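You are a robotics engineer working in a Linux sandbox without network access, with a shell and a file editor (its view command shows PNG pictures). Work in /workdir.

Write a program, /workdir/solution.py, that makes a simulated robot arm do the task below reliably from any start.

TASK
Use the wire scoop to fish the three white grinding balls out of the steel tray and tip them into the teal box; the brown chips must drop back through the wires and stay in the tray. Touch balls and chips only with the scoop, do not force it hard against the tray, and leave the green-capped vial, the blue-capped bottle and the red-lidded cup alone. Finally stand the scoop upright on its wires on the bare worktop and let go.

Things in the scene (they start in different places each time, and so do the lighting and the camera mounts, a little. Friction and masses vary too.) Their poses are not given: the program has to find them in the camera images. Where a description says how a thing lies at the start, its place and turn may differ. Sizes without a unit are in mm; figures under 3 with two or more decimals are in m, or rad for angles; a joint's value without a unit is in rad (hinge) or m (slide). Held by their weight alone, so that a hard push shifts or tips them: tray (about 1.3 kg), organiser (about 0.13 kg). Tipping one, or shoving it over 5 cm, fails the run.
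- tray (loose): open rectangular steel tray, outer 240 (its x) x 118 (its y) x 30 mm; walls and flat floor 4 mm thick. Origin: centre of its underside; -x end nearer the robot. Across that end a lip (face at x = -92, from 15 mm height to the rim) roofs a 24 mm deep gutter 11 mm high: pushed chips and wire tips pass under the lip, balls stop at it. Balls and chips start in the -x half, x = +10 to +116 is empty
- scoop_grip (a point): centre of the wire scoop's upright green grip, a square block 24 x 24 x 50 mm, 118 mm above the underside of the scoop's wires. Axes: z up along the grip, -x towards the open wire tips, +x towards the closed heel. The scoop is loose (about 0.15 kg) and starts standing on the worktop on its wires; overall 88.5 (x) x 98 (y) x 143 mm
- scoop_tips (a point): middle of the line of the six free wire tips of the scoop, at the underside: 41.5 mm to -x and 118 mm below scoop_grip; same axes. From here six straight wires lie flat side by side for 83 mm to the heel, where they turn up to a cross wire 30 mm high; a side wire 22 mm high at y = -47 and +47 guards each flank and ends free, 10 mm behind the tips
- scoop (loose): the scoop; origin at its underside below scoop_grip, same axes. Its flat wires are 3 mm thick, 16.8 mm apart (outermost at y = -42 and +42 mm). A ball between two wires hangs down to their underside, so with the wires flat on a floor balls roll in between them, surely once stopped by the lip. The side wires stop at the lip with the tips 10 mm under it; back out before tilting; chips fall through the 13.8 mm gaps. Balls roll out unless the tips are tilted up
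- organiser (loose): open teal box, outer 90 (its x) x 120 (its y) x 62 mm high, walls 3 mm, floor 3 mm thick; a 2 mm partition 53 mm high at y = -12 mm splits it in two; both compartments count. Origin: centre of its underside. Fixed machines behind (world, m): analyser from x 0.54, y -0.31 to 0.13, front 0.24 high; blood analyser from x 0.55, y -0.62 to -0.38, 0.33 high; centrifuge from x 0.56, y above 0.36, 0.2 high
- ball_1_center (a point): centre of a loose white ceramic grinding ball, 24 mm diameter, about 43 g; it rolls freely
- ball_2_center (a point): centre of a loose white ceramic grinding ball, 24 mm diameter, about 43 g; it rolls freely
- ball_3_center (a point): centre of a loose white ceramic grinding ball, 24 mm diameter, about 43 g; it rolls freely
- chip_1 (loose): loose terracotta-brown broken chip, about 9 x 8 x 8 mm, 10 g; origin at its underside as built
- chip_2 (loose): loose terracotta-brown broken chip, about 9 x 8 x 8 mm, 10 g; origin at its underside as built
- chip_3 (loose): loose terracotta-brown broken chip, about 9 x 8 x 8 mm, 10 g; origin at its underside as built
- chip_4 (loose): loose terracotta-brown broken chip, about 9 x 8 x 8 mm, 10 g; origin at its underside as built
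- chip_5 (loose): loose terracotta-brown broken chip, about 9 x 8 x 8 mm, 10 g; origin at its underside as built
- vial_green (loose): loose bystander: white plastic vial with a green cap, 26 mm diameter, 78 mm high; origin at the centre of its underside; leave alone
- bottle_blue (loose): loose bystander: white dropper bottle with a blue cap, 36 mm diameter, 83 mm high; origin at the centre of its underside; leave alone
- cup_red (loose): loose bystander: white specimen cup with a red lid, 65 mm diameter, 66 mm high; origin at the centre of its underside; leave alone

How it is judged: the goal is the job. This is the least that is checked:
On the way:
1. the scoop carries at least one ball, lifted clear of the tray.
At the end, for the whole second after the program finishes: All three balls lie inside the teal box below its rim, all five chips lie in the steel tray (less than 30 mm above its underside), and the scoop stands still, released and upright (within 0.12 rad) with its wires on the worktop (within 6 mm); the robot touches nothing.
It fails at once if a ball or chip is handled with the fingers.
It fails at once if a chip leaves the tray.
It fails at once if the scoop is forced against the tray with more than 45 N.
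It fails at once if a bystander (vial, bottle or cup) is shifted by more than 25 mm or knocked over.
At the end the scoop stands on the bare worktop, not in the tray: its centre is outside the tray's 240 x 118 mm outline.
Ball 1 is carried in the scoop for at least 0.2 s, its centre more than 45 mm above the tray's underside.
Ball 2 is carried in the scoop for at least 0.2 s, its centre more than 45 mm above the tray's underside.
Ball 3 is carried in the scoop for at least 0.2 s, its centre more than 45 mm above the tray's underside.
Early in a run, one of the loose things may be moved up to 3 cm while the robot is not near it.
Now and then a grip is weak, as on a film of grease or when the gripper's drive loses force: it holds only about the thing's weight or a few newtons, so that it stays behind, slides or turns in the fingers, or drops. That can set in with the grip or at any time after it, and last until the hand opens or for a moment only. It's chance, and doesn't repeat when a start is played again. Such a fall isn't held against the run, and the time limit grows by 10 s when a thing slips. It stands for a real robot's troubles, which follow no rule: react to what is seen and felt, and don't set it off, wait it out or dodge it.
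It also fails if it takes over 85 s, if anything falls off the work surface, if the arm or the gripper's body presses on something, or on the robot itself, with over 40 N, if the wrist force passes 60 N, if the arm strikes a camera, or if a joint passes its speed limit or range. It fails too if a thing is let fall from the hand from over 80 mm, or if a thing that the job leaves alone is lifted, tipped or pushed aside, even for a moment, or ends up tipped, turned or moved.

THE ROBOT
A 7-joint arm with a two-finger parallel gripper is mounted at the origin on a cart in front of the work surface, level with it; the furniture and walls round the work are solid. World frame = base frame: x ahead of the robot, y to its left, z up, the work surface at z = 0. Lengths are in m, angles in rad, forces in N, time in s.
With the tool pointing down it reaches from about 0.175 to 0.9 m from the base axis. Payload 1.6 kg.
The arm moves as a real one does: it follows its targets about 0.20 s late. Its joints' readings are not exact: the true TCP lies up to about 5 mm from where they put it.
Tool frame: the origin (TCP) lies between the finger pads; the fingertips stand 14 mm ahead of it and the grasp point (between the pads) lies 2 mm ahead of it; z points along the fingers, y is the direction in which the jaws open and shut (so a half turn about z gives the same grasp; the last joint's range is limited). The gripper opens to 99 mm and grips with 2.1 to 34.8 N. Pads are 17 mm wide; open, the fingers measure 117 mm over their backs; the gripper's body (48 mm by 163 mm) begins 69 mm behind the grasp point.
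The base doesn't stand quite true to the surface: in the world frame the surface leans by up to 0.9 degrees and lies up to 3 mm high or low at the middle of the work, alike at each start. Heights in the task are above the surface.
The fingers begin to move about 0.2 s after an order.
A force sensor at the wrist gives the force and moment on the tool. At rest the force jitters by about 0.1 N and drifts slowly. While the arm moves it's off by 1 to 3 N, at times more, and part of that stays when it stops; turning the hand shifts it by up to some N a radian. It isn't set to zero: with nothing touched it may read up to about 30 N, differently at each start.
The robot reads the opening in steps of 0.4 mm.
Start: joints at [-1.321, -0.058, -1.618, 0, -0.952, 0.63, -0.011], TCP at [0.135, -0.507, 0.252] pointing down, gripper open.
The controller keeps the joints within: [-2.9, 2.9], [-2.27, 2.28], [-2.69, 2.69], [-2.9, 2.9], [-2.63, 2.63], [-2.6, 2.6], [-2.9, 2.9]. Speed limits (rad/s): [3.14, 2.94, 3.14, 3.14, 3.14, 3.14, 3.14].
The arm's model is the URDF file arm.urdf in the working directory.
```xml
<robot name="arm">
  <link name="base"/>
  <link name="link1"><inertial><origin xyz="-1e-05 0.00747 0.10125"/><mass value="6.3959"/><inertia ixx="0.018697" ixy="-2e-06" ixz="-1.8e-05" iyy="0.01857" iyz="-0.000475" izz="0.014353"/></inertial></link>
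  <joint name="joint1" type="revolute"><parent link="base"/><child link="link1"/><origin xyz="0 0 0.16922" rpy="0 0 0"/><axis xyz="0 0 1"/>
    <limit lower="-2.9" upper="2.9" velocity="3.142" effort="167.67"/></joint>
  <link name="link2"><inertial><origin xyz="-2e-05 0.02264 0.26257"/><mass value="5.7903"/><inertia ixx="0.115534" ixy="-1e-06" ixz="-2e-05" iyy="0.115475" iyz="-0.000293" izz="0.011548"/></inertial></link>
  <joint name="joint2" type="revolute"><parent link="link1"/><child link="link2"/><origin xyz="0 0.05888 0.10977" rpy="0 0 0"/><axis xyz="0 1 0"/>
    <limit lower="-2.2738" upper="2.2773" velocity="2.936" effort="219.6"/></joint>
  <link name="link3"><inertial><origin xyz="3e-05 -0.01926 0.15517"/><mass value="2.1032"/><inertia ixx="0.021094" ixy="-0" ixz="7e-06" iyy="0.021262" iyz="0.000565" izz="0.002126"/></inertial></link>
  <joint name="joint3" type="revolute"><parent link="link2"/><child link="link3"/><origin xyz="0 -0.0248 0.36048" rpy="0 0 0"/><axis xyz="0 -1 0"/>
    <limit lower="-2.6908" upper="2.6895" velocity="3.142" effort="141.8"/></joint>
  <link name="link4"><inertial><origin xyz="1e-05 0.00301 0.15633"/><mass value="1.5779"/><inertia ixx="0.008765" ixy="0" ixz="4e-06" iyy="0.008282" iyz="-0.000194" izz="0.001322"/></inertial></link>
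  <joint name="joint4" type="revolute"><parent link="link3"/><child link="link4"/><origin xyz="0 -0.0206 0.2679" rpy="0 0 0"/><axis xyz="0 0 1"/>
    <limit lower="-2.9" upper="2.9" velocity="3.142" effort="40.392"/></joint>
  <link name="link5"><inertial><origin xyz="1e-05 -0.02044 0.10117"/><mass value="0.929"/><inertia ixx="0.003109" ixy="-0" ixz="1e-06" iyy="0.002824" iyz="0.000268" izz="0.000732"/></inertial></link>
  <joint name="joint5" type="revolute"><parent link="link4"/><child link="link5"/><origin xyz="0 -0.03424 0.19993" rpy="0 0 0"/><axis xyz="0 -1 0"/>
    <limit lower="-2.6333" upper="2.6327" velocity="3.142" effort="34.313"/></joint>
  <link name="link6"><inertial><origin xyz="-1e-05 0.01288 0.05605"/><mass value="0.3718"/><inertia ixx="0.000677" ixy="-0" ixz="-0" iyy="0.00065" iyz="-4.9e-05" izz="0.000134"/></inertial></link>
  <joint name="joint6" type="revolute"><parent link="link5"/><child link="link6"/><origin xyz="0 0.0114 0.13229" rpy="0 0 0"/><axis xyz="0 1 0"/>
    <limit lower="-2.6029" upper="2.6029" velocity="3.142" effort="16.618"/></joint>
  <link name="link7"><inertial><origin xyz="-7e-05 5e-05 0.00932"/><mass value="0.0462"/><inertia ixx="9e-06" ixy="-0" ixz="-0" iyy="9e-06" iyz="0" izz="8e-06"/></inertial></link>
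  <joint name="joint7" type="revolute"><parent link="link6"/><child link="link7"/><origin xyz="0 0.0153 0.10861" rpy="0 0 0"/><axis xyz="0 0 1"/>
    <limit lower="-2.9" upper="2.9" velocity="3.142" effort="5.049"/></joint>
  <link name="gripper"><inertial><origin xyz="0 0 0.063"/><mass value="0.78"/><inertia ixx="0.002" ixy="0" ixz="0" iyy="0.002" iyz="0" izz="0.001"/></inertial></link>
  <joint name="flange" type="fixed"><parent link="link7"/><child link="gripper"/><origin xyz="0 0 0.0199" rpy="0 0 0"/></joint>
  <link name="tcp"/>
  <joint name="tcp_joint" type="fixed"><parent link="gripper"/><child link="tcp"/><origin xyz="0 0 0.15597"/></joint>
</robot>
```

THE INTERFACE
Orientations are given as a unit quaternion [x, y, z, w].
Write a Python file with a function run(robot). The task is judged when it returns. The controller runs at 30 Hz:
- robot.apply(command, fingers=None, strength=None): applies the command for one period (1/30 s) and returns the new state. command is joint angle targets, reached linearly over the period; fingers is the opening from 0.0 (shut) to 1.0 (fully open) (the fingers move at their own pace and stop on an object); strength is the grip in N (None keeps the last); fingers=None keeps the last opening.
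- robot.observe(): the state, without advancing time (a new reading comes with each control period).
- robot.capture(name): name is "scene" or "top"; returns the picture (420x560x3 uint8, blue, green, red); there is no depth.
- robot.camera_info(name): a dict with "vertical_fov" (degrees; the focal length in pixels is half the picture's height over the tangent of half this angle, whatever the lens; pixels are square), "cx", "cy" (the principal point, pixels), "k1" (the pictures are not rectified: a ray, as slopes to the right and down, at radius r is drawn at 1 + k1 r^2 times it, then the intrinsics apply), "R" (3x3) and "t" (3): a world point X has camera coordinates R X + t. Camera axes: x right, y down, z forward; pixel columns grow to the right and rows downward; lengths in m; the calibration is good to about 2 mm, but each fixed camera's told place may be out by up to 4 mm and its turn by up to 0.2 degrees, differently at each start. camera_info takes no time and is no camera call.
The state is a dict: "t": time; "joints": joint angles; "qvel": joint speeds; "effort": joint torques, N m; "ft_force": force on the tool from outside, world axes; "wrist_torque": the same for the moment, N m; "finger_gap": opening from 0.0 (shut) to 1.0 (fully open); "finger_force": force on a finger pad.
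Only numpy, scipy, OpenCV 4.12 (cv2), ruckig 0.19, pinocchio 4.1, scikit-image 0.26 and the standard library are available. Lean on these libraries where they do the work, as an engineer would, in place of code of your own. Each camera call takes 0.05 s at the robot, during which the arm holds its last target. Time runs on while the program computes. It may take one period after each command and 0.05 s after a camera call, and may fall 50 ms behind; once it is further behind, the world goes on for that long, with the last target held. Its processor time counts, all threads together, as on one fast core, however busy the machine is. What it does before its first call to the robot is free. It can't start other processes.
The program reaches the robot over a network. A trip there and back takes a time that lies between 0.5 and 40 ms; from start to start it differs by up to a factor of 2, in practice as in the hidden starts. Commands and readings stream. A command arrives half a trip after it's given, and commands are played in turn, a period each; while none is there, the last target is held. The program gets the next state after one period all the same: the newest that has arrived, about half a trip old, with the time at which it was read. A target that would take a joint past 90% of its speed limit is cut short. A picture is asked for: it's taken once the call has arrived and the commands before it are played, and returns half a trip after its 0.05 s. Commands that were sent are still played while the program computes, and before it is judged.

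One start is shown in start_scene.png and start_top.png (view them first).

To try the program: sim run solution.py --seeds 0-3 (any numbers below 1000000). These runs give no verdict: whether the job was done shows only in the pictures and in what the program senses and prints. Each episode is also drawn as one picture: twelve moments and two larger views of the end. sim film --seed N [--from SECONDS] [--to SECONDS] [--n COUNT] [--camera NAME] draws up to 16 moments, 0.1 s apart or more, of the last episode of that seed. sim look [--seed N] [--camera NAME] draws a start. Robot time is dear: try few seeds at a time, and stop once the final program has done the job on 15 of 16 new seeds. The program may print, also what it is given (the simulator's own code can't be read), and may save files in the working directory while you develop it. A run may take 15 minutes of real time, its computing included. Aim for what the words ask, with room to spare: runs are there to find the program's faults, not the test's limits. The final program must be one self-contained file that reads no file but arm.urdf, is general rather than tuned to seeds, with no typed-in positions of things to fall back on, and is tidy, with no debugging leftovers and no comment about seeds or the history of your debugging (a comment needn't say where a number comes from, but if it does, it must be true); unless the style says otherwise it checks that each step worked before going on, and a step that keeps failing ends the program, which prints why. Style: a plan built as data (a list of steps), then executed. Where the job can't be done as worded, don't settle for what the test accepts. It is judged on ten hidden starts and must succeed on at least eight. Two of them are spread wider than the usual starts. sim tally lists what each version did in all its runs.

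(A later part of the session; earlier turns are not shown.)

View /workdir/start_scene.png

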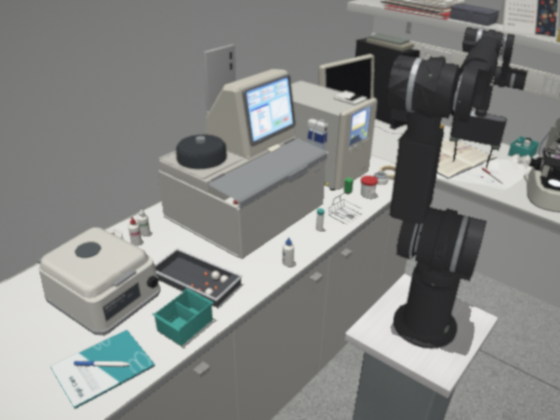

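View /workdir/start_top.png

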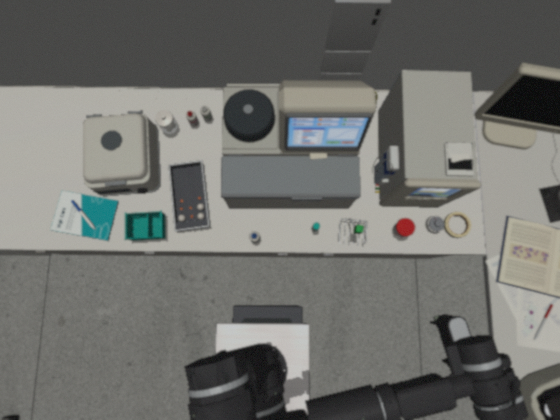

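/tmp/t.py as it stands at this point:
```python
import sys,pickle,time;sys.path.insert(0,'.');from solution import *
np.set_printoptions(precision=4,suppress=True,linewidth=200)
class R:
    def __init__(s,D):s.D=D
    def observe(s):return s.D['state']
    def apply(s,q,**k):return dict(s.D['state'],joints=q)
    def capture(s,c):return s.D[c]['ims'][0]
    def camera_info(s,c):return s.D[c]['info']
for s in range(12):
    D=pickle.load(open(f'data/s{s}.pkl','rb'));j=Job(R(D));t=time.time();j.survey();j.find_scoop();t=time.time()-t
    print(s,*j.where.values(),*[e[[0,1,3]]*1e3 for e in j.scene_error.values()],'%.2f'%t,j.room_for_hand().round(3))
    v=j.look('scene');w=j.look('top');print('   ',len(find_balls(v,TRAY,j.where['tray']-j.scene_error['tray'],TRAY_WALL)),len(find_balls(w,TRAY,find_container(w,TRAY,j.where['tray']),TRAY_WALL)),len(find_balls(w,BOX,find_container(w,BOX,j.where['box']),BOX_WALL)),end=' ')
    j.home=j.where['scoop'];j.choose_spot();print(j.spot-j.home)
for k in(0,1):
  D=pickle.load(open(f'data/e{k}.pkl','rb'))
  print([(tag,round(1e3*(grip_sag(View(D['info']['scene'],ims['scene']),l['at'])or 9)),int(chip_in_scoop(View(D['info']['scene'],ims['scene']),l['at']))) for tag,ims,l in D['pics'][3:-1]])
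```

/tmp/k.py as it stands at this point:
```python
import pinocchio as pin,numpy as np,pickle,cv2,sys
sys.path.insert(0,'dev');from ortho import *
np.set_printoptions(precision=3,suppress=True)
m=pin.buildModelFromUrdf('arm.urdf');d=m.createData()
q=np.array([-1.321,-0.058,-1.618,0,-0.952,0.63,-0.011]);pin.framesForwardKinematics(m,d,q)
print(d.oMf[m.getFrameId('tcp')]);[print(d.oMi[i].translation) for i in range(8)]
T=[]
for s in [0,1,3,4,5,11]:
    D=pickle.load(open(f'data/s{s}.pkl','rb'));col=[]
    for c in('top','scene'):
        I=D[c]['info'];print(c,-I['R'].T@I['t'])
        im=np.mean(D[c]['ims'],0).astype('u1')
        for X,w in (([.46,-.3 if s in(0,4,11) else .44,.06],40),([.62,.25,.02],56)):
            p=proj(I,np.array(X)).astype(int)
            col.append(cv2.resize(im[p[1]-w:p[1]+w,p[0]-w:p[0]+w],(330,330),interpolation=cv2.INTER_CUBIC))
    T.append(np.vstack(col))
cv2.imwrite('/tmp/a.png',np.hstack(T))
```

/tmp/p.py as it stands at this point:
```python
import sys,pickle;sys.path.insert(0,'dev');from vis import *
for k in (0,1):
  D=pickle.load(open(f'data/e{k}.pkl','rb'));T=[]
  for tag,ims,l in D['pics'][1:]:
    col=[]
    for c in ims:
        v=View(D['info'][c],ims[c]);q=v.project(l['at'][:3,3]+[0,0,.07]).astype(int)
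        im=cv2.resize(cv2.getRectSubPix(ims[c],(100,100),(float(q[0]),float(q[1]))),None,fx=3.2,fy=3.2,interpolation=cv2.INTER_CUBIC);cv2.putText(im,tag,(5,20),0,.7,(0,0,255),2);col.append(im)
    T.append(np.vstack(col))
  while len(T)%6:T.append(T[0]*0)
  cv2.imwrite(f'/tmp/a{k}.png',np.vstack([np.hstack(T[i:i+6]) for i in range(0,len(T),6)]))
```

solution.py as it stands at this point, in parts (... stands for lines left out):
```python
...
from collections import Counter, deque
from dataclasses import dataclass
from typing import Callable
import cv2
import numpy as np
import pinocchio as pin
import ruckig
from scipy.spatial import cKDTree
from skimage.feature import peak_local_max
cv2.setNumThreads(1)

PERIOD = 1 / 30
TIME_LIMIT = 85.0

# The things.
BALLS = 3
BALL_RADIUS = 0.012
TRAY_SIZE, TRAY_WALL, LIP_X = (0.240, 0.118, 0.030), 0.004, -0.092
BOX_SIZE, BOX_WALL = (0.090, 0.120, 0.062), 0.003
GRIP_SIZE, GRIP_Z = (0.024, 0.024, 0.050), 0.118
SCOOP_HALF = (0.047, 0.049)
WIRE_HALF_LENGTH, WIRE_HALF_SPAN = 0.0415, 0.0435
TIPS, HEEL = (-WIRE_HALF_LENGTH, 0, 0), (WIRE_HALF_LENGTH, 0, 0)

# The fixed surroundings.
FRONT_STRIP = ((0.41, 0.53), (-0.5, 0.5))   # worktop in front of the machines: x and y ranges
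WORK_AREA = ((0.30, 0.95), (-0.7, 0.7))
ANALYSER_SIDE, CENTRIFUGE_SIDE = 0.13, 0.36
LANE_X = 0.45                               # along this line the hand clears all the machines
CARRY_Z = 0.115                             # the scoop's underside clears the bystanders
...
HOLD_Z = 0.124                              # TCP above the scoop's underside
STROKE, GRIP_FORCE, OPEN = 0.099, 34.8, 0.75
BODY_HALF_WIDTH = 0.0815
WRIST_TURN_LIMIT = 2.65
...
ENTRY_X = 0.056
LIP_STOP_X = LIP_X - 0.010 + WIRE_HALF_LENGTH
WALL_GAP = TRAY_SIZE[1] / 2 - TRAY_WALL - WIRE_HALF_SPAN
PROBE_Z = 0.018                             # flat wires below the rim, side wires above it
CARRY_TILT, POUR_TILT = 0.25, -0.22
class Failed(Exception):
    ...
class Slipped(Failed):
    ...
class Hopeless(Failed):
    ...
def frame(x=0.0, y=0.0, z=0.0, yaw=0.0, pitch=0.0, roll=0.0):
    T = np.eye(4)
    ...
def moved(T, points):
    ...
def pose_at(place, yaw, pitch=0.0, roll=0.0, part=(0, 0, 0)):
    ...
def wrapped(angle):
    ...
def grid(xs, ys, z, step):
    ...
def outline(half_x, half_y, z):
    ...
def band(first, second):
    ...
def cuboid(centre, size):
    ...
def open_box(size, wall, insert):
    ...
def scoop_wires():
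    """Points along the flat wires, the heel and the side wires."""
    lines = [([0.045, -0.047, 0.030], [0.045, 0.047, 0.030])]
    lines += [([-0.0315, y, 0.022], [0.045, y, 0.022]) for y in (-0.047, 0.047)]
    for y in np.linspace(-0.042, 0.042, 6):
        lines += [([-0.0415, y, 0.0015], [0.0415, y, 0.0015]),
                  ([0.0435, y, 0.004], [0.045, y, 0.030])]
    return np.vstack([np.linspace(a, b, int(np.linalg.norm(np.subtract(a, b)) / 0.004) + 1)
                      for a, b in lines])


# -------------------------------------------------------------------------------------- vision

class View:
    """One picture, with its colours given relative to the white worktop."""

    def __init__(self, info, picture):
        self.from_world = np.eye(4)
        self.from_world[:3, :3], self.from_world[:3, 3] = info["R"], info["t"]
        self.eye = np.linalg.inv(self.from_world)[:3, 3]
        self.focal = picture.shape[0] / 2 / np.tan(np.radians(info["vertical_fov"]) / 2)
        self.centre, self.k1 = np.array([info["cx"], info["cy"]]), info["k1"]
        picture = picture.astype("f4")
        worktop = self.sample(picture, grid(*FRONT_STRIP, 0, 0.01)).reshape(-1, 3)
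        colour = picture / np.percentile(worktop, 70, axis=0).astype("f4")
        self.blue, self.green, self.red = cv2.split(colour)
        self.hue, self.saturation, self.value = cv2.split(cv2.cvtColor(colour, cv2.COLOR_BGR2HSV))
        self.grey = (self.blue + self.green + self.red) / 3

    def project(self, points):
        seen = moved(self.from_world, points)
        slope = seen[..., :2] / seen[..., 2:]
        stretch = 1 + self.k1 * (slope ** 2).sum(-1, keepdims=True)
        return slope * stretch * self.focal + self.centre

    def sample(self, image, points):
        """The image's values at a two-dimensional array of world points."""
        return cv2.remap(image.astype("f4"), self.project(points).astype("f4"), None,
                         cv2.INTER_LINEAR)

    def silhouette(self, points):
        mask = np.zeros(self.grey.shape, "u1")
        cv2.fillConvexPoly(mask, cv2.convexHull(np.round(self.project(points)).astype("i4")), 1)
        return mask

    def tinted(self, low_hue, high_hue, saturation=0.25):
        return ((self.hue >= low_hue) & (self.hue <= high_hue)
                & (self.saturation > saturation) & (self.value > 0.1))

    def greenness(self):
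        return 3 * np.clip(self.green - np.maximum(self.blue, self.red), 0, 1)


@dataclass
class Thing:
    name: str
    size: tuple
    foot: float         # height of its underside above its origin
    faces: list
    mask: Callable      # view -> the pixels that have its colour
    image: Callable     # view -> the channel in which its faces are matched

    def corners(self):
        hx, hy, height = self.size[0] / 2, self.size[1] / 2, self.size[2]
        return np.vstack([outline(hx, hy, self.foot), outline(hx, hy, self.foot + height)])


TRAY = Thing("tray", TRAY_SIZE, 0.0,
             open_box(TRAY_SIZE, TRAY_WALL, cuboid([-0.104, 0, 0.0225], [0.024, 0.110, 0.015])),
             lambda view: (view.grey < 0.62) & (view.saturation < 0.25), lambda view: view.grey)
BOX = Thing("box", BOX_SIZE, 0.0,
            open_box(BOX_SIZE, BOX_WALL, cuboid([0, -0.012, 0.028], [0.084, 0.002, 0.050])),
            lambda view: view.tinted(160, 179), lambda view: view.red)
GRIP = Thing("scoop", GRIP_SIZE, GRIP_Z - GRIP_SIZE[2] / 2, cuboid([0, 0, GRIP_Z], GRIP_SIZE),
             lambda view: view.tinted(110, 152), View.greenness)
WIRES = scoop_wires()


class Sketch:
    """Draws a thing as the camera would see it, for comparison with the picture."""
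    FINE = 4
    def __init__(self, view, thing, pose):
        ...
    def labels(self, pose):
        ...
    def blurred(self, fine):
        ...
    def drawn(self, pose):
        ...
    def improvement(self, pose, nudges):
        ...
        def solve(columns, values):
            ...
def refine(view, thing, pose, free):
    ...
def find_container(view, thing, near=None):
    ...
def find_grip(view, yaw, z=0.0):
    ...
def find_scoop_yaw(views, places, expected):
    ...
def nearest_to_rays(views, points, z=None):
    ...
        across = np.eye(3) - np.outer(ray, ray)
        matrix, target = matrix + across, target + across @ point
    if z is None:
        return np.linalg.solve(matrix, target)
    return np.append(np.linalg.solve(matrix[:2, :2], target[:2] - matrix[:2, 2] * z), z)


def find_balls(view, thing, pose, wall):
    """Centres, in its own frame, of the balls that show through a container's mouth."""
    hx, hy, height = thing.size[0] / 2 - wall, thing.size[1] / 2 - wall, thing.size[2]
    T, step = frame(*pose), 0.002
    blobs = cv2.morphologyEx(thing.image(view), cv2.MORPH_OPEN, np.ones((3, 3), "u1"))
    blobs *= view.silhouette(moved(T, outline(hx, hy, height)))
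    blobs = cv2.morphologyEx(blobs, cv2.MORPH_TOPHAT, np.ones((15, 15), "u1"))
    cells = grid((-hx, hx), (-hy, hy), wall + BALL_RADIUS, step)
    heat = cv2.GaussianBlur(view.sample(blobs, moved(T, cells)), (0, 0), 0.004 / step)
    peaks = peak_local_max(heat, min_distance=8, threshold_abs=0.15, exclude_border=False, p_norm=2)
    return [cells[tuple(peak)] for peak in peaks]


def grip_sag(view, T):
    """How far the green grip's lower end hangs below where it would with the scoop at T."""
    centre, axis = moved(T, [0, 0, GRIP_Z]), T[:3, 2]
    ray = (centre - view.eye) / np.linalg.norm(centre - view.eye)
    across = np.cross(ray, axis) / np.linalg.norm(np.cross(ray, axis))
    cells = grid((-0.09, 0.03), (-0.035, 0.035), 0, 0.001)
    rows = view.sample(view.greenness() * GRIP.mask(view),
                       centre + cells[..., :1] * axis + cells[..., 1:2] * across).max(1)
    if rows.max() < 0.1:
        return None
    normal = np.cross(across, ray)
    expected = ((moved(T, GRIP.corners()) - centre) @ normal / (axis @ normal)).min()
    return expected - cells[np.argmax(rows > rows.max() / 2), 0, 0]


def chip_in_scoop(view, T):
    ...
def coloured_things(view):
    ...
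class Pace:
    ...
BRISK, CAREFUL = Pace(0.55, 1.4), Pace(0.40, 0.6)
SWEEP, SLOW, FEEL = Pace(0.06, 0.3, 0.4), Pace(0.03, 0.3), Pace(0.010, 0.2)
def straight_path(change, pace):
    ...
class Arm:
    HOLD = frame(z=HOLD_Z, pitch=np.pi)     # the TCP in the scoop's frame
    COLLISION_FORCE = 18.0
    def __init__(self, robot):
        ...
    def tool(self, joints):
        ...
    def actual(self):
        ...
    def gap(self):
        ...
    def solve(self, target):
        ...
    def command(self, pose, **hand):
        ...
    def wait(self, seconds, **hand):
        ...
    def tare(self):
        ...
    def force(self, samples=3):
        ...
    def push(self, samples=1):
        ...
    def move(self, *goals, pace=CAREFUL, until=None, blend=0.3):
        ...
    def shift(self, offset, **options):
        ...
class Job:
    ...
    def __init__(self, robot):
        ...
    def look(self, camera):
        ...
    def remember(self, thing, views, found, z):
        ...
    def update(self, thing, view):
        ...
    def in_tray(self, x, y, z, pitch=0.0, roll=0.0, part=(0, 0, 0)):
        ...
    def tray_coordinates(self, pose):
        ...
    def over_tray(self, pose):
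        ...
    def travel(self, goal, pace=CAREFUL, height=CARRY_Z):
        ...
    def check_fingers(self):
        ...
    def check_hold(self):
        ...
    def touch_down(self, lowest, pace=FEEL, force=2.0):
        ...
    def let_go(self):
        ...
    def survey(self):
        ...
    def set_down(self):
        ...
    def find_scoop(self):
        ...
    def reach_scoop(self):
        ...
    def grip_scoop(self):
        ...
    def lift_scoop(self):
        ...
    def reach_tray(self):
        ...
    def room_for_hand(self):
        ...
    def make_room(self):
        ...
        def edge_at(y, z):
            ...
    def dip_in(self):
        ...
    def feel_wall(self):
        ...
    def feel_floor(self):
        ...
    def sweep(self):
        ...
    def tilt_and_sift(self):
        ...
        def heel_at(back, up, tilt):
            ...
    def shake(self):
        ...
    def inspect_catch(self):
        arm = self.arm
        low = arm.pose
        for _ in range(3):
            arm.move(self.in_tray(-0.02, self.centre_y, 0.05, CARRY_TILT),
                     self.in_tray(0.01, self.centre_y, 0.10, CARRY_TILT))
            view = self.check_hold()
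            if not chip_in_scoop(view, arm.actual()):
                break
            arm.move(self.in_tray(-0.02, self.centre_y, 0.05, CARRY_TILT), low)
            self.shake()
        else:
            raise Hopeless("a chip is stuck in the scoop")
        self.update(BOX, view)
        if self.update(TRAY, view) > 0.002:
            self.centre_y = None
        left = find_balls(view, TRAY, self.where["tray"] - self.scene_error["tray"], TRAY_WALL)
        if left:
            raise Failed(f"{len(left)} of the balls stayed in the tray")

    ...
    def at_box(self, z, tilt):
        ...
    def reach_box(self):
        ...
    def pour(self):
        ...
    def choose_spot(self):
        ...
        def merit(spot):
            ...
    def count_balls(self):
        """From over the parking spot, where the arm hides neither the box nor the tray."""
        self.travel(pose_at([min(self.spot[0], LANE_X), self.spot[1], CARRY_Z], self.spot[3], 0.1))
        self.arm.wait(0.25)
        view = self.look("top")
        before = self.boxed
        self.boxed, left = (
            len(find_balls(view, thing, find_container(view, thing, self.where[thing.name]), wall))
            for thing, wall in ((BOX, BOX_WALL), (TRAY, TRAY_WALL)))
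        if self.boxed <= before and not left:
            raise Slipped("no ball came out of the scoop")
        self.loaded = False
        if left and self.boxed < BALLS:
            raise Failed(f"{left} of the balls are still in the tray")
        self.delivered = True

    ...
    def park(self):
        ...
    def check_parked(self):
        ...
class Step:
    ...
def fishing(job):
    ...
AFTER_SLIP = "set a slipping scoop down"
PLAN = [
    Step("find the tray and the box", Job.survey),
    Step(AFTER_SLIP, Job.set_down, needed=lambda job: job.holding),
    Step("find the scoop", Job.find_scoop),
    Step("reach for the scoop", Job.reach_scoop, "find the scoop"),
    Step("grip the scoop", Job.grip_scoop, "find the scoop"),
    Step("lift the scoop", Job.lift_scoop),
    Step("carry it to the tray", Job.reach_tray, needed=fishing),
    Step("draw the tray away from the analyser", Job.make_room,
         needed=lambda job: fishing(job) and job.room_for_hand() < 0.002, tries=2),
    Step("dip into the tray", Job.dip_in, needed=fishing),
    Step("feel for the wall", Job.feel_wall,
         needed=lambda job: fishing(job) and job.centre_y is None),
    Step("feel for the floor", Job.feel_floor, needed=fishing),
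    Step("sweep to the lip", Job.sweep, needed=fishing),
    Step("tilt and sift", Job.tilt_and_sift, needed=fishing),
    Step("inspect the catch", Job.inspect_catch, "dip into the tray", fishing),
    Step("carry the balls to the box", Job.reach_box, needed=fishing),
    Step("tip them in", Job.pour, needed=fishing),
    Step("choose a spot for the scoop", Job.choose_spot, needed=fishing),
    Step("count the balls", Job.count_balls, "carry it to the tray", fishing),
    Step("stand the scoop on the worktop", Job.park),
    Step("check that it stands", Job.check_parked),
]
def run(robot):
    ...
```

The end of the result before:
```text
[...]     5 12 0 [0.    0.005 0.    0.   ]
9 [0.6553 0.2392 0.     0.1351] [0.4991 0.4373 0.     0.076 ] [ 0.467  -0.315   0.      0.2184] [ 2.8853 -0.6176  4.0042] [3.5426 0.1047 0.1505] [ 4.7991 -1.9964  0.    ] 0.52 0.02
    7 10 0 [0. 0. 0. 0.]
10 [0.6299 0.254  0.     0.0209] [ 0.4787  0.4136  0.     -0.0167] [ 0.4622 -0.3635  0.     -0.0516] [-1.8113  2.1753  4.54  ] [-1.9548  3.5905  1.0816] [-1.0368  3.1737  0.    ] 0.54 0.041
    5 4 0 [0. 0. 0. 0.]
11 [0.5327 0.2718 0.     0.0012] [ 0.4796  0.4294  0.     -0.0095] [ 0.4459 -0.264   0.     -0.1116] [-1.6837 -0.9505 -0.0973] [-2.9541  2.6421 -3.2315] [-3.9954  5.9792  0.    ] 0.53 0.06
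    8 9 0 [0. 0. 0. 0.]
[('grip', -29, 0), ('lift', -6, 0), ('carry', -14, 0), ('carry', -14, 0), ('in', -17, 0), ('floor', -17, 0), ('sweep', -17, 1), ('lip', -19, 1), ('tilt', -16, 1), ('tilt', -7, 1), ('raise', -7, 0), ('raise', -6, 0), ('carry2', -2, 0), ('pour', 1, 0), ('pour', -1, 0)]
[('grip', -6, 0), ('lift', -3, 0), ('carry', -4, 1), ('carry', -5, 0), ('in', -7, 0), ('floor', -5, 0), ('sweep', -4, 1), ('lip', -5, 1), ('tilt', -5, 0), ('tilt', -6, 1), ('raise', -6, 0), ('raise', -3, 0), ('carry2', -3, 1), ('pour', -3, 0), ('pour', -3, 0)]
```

```bash
cd /workdir; cat > /tmp/fake.py <<'E'
import sys,pickle,time;sys.path.insert(0,'.');from solution import *
np.set_printoptions(precision=4,suppress=True,linewidth=200)
class R:
    def __init__(s,D):s.D=D
    def observe(s):return s.D['state']
    def apply(s,q,**k):return dict(s.D['state'],joints=q)
    def capture(s,c):return s.D[c]['ims'][0]
    def camera_info(s,c):return s.D[c]['info']
def crop(v,im,X,w=45,k=3.5):
    q=v.project(np.array(X)).astype(int);o=cv2.resize(cv2.getRectSubPix(im,(2*w+1,2*w+1),(float(q[0]),float(q[1]))),None,fx=k,fy=k,interpolation=cv2.INTER_CUBIC)
    return o,lambda P:((v.project(P)-q+w+.5)*k).astype('i4')
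E
cat > /tmp/t2.py <<'E'
exec(open('/tmp/fake.py').read())
T=[]
for s in (0,1,2,4,8,11):
    D=pickle.load(open(f'data/s{s}.pkl','rb'));j=Job(R(D));j.survey();col=[]
    for th in(BOX,TRAY):
      for c in('top','scene'):
        v=j.look(c);p=find_container(v,th,j.where[th.name]);o,f=crop(v,D[c]['ims'][0],p[:3]+[0,0,.02])
        cv2.polylines(o,[f(moved(frame(*p),th.corners()[4:]))],True,(0,0,255))
        for b in find_balls(v,th,p,.004):cv2.circle(o,tuple(f(moved(frame(*p),b))),3,(255,0,0),-1)
        col.append(o)
    T.append(np.vstack(col))
cv2.imwrite('/tmp/a.png',np.hstack(T))
T=[]
for k in(0,1):
  D=pickle.load(open(f'data/e{k}.pkl','rb'));row=[]
  for i in(3,4,6,8,13,14,15,16):
    tag,ims,l=D['pics'][i];v=View(D['info']['scene'],ims['scene']);X=moved(l['at'],[0,0,.11])
    row.append(np.vstack([crop(v,ims['scene'],X,20,5.5)[0],crop(v,cv2.cvtColor(np.clip(v.greenness()*600,0,255).astype('u1'),cv2.COLOR_GRAY2BGR),X,20,5.5)[0]]))
  T.append(np.hstack(row))
cv2.imwrite('/tmp/b.png',np.vstack(T))
E
python3 /tmp/t2.py
```

View /tmp/a.png

View /tmp/b.png

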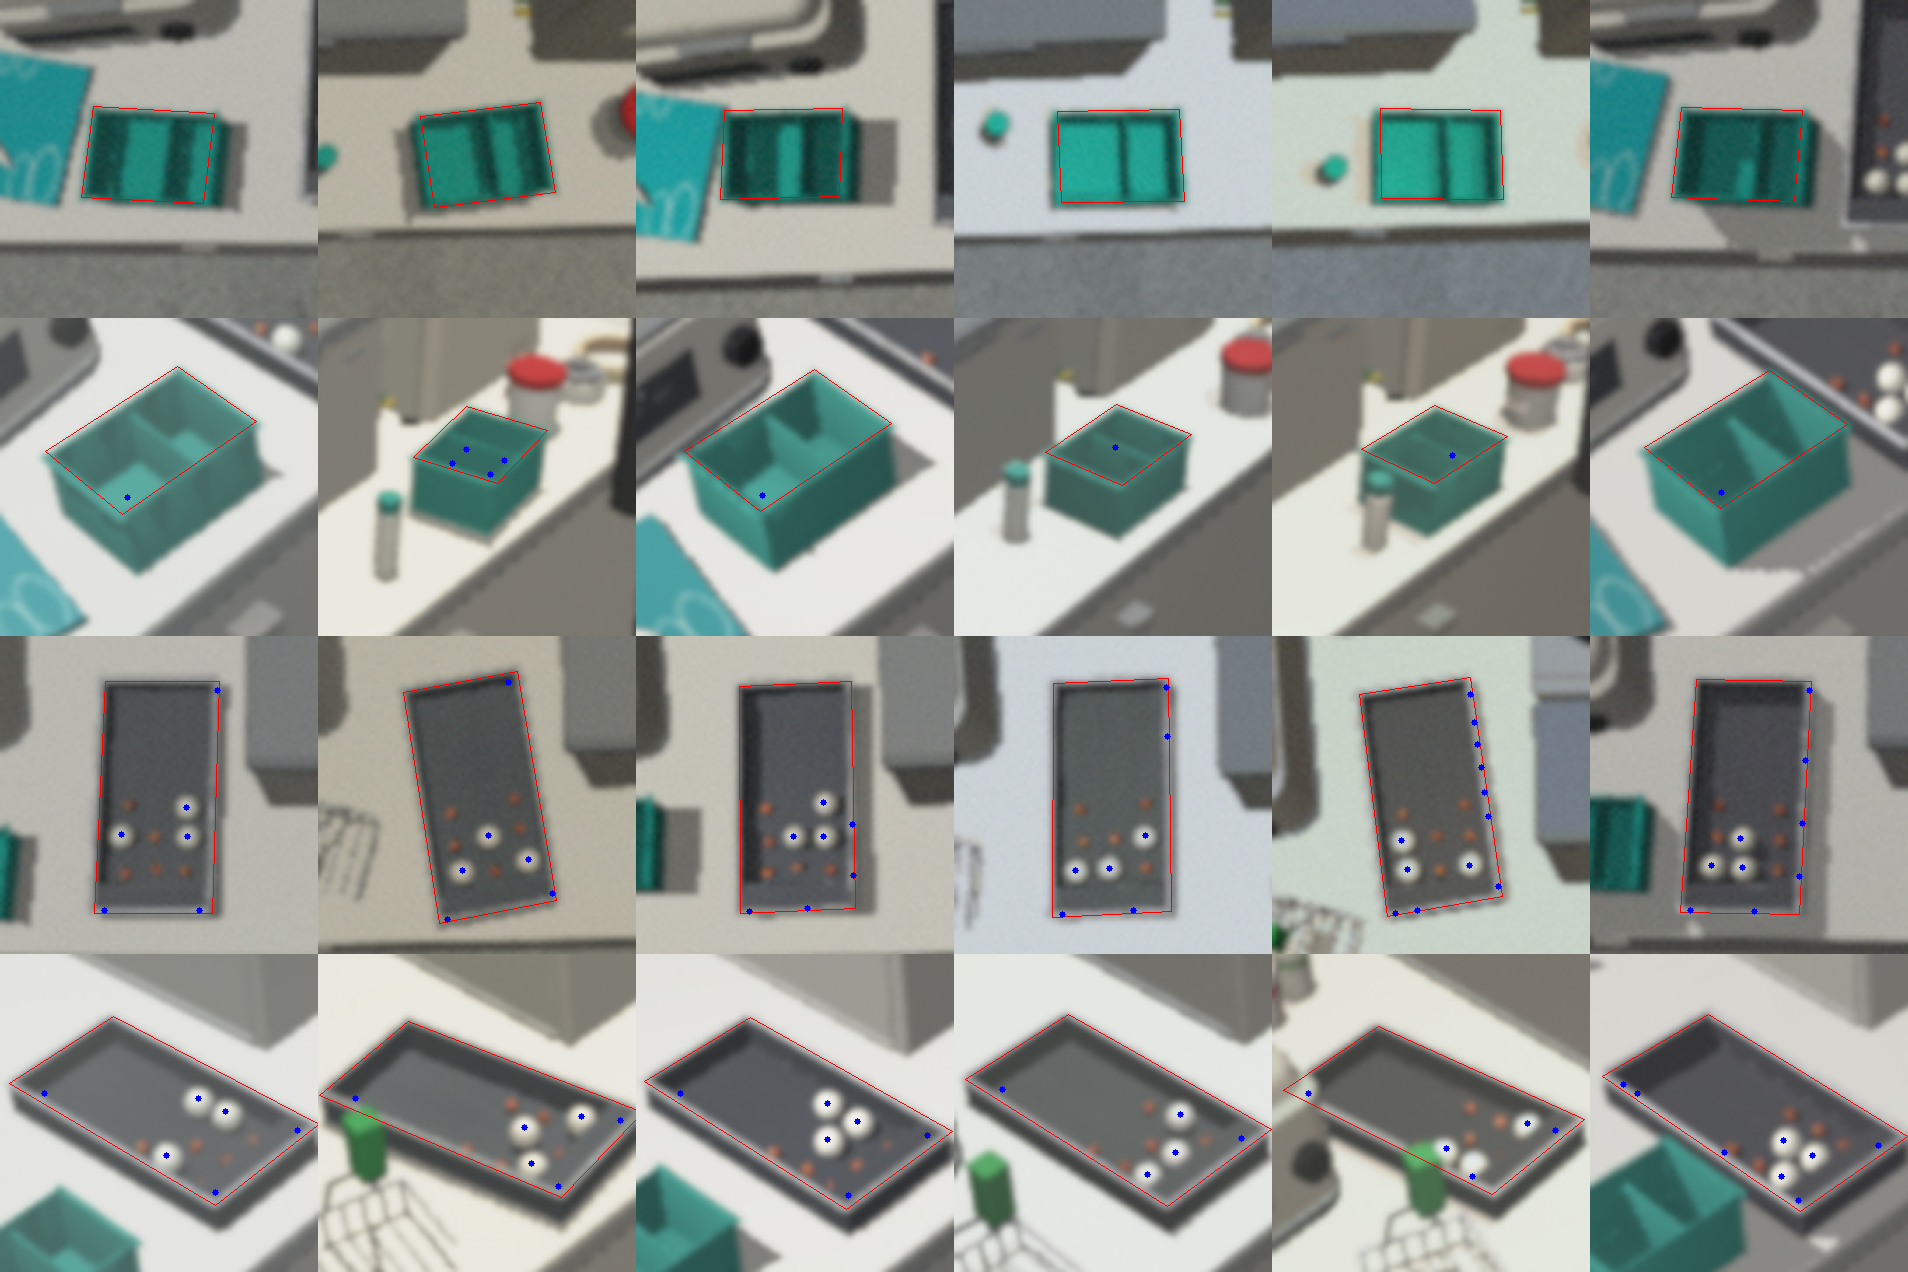

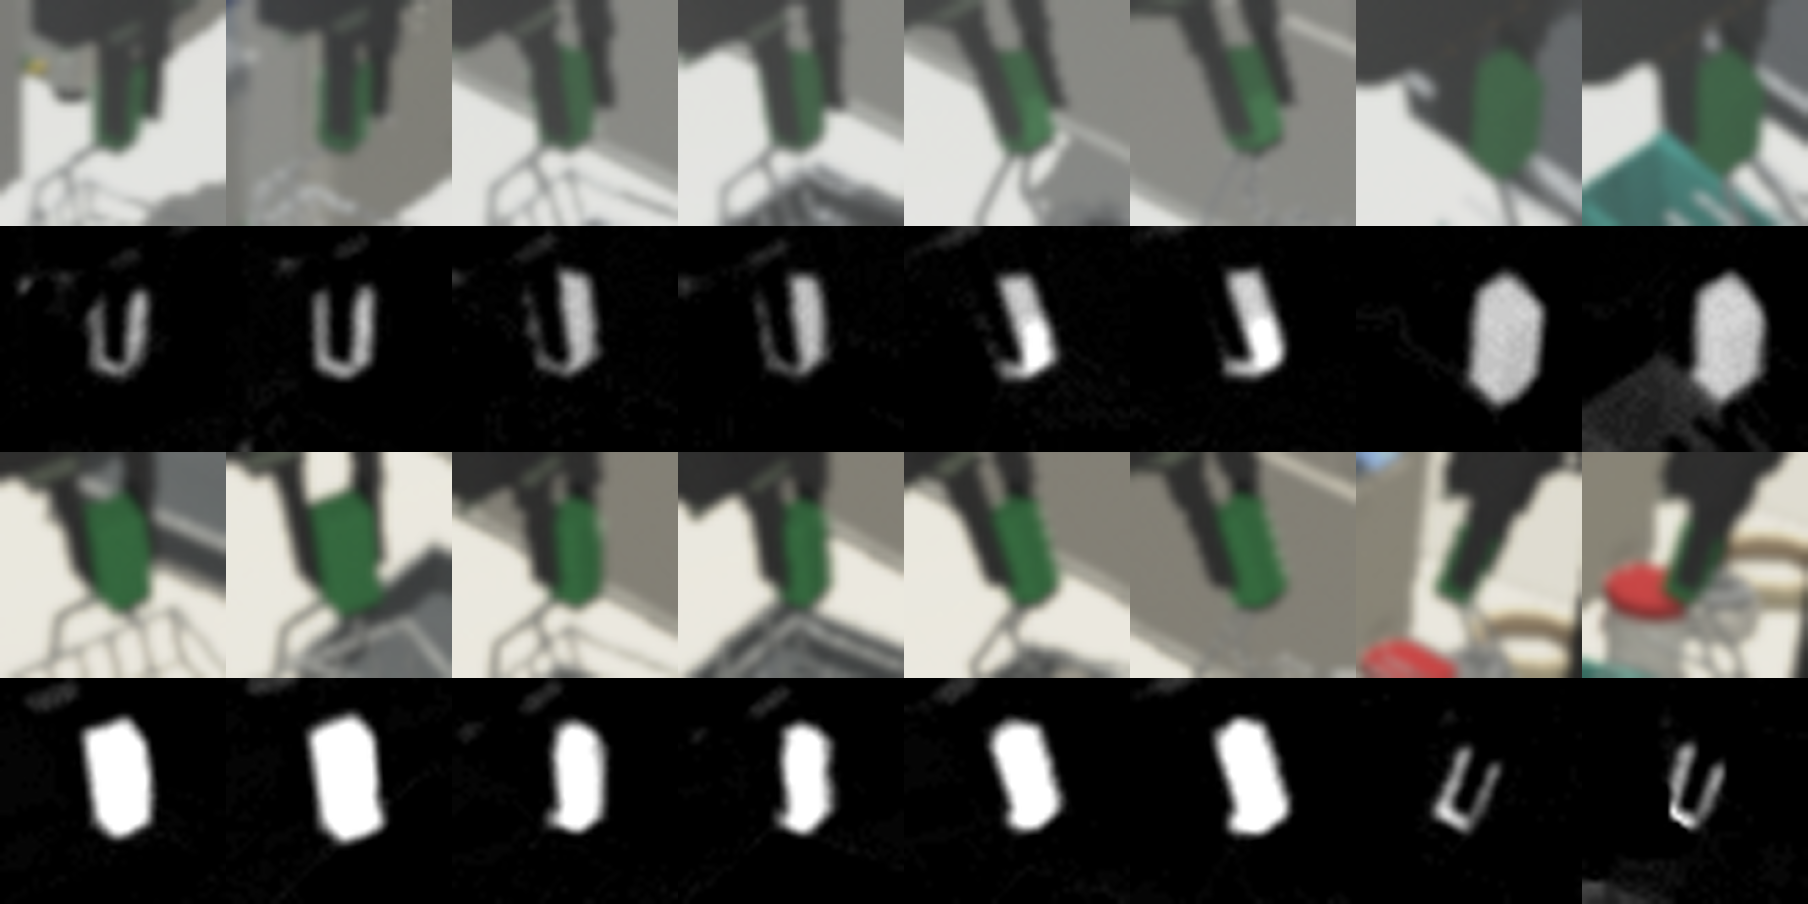

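```bash
cd /workdir; python3 - <<'E'
import re
s=open('solution.py').read()
a=s.index('def find_balls');b=s.index('def grip_sag')
s=s[:a]+'''def find_balls(view, thing, pose):
    """Centres, in its own frame, of the balls that show through a container's mouth."""
    half_x, half_y = thing.size[0] / 2 - thing.wall, thing.size[1] / 2 - thing.wall
    T, step = frame(*pose), 0.002
    mouth = view.silhouette(moved(T, outline(half_x, half_y, thing.size[2])))
    mouth = cv2.erode(mouth, cv2.getStructuringElement(cv2.MORPH_ELLIPSE, (5, 5))) > 0
    pale = np.minimum(view.red, view.blue)
    spots = mouth * cv2.morphologyEx(np.where(mouth, pale, 2), cv2.MORPH_TOPHAT,
                                     cv2.getStructuringElement(cv2.MORPH_ELLIPSE, (13, 13)))
    cells = grid(*[(0.007 - half, half - 0.006) for half in (half_x, half_y)],
                 thing.wall + BALL_RADIUS, step)
    heat = cv2.GaussianBlur(view.sample(spots, moved(T, cells)), (0, 0), 0.004 / step)
    peaks = peak_local_max(heat, min_distance=7, threshold_abs=BALL_CONTRAST, exclude_border=False, p_norm=2)
    return [np.append(cells[tuple(peak)],heat[tuple(peak)]) for peak in peaks]


'''+s[b:]
s=s.replace("BALL_RADIUS = 0.012\n","BALL_RADIUS = 0.012\nBALL_CONTRAST = 0.06\n")
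s=s.replace("    foot: float         # height of its underside above its origin\n","    foot: float         # height of its underside above its origin\n    wall: float\n")
s=s.replace("TRAY_SIZE, 0.0,","TRAY_SIZE, 0.0, TRAY_WALL,").replace("BOX_SIZE, 0.0,","BOX_SIZE, 0.0, BOX_WALL,").replace("GRIP_Z - GRIP_SIZE[2] / 2, cuboid(","GRIP_Z - GRIP_SIZE[2] / 2, 0.0,\n             cuboid(")
s=s.replace("lambda view: view.red)","lambda view: view.green - view.red)")
s=s.replace("np.maximum(self.blue, self.red), 0, 1)","np.maximum(1.1 * self.blue, self.red), 0, 1)")
s=s.replace("view.greenness() * GRIP.mask(view),","view.greenness(),").replace("rows > rows.max() / 2","rows > 0.35 * rows.max()")
s=s.replace('''self.scene_error["tray"], TRAY_WALL)''','''self.scene_error["tray"])''')
s=s.replace('''self.where[thing.name]), wall))
            for thing, wall in ((BOX, BOX_WALL), (TRAY, TRAY_WALL)))''','''self.where[thing.name])))
            for thing in (BOX, TRAY))''')
open('solution.py','w').write(s)
E
cat > /tmp/t.py <<'E'
exec(open('/tmp/fake.py').read())
h=lambda B:[round(float(b[3]),2) for b in B]
for s in range(12):
    D=pickle.load(open(f'data/s{s}.pkl','rb'));j=Job(R(D));t=time.time();j.survey();j.find_scoop();t=time.time()-t
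    print(s,*j.where.values(),*[e[[0,1,3]]*1e3 for e in j.scene_error.values()],'%.2f'%t,j.room_for_hand().round(3))
    v=j.look('scene');w=j.look('top');print('   ',h(find_balls(v,TRAY,j.where['tray']-j.scene_error['tray'])),h(find_balls(w,TRAY,find_container(w,TRAY,j.where['tray']))),h(find_balls(w,BOX,find_container(w,BOX,j.where['box']))))
for k in(0,1):
  D=pickle.load(open(f'data/e{k}.pkl','rb'))
  print([(tag,round(1e3*(grip_sag(View(D['info']['scene'],ims['scene']),l['at'])or 9))) for tag,ims,l in D['pics'][3:-1]])
  j=Job(R(pickle.load(open(f'data/s{k}.pkl','rb'))));j.survey()
  for i,c,th in((14,'scene',TRAY),(-1,'scene',TRAY),(-1,'top',TRAY),(-1,'top',BOX)):
    v=View(D['info'][c],D['pics'][i][1][c]);print(i,c,th.name,h(find_balls(v,th,find_container(v,th,j.where[th.name]))))
E
python3 /tmp/t.py; python3 /tmp/t2.py 2>&1 | tail -1
```

```text
0 [ 0.5569  0.2382  0.     -0.0004] [ 0.4763  0.4421  0.     -0.0504] [ 0.4441 -0.2646  0.     -0.0816] [ 5.6195 -1.2591  4.3108] [ 4.3411  0.5877 -5.1183] [5.307  4.6003 0.    ] 0.54 0.027
    [0.48, 0.48, 0.43] [0.52, 0.48, 0.47] [0.06]
1 [0.5388 0.2428 0.     0.1685] [ 0.462  -0.3433  0.      0.1263] [ 0.485   0.3999  0.     -0.2616] [-2.9267  1.4208  4.2594] [ -5.328    3.835  -20.1236] [-2.3775 -1.4189  0.    ] 0.55 0.021
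    [0.55, 0.51, 0.45] [0.53, 0.51, 0.48, 0.06] [0.1]
2 [0.5618 0.2452 0.     0.0124] [ 0.5116  0.4517  0.     -0.0037] [ 0.4589 -0.4072  0.     -0.2016] [ 4.3683 -4.0882  2.4095] [ 0.442   4.7442 -0.035 ] [ 3.9112 -0.8849  0.    ] 0.55 0.033
    [0.62, 0.62, 0.62] [0.55, 0.54, 0.52] [0.1, 0.1, 0.07]
3 [0.5817 0.248  0.     0.1026] [0.4701 0.415  0.     0.0982] [ 0.4589 -0.28    0.      0.0084] [-3.9997  0.1412  6.2924] [-5.312   0.6346 -4.2925] [-6.3529 11.379   0.    ] 0.52 0.03
    [0.55, 0.53, 0.44] [0.48, 0.47, 0.46] []
4 [0.5636 0.2619 0.     0.0133] [ 0.4621 -0.2801  0.     -0.0136] [ 0.4777  0.4511  0.     -0.0816] [-3.5711  0.7289  2.1272] [-6.5477  3.4301  1.4785] [-1.6913 -3.3626  0.    ] 0.51 0.05
    [0.54, 0.49, 0.44] [0.48, 0.47, 0.45, 0.07] [0.08, 0.08, 0.07]
5 [0.6681 0.2237 0.     0.0491] [ 0.4788 -0.3799  0.     -0.0445] [ 0.4723  0.46    0.     -0.3216] [-5.5781  0.3899  2.3705] [ -7.9242   6.4575 -11.2177] [-2.652  -3.0314  0.    ] 0.55 0.009
    [0.59, 0.52, 0.52] [0.51, 0.5, 0.49] [0.13]
6 [0.6558 0.2589 0.     0.0671] [ 0.472  -0.3501  0.      0.1264] [ 0.461   0.468   0.     -0.3216] [-5.73    1.6906  4.7315] [ -5.6209   3.4466 -11.8258] [-3.5538 -2.0493  0.    ] 0.58 0.043
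    [0.57, 0.51, 0.46] [0.44, 0.44, 0.43] []
7 [0.6089 0.2703 0.     0.0396] [ 0.4731 -0.2786  0.      0.0754] [0.509  0.4254 0.     0.2184] [ 2.3502 -0.9064  2.7956] [ 2.5498 -2.998   4.5663] [ 3.0015 -2.218   0.    ] 0.54 0.056
    [0.54, 0.46, 0.45] [0.5, 0.49, 0.49] [0.09]
8 [0.6461 0.2607 0.     0.1387] [ 0.4619 -0.294   0.     -0.0313] [ 0.4854  0.3915  0.     -0.3216] [-6.749   2.2385  5.2484] [-7.986   6.7949 -5.8768] [-6.0748 -0.1253  0.    ] 0.54 0.041
    [0.5, 0.46, 0.43] [0.54, 0.53, 0.5, 0.08] [0.1]
9 [0.6553 0.2392 0.     0.1351] [0.4969 0.4372 0.     0.0819] [ 0.4667 -0.3145  0.      0.2784] [ 2.8853 -0.6176  4.0042] [ 1.9141 -0.4767 -8.7125] [ 5.461  -2.7935  0.    ] 0.54 0.02
    [0.57, 0.56, 0.46] [0.54, 0.52, 0.51, 0.06] [0.08, 0.06]
10 [0.6299 0.254  0.     0.0209] [ 0.4781  0.4135  0.     -0.0109] [ 0.4604 -0.3641  0.     -0.0216] [-1.8113  2.1753  4.54  ] [-3.1007  2.7193  0.1251] [0.3385 5.016  0.    ] 0.57 0.041
    [0.57, 0.46, 0.43] [0.57, 0.56, 0.55] []
11 [0.5327 0.2718 0.     0.0012] [ 0.4793  0.4285  0.     -0.0155] [ 0.4449 -0.2644  0.     -0.1416] [-1.6837 -0.9505 -0.0973] [-3.6648  2.3745 -1.3307] [-3.7944  8.3115  0.    ] 0.54 0.06
    [0.6, 0.6, 0.59, 0.07] [0.62, 0.6, 0.56, 0.07, 0.06] [0.09, 0.06, 0.06]
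[('grip', -7), ('lift', -4), ('carry', -9), ('carry', -11), ('in', -11), ('floor', -13), ('sweep', -15), ('lip', -16), ('tilt', -12), ('tilt', -6), ('raise', -6), ('raise', -5), ('carry2', -1), ('pour', 1), ('pour', 0)]
14 scene tray [0.46, 0.32]
-1 scene tray [0.46, 0.32]
-1 top tray [0.37, 0.32, 0.08, 0.06]
-1 top box [0.75]
[('grip', -4), ('lift', -3), ('carry', -3), ('carry', -4), ('in', -6), ('floor', -4), ('sweep', -4), ('lip', -4), ('tilt', -5), ('tilt', -5), ('raise', -5), ('raise', -2), ('carry2', -3), ('pour', -2), ('pour', -2)]
14 scene tray [0.16, 0.15, 0.09]
-1 scene tray [0.08]
-1 top tray [0.07]
-1 top box [0.62, 0.55, 0.31, 0.1]
TypeError: find_balls() takes 3 positional arguments but 4 were given
```

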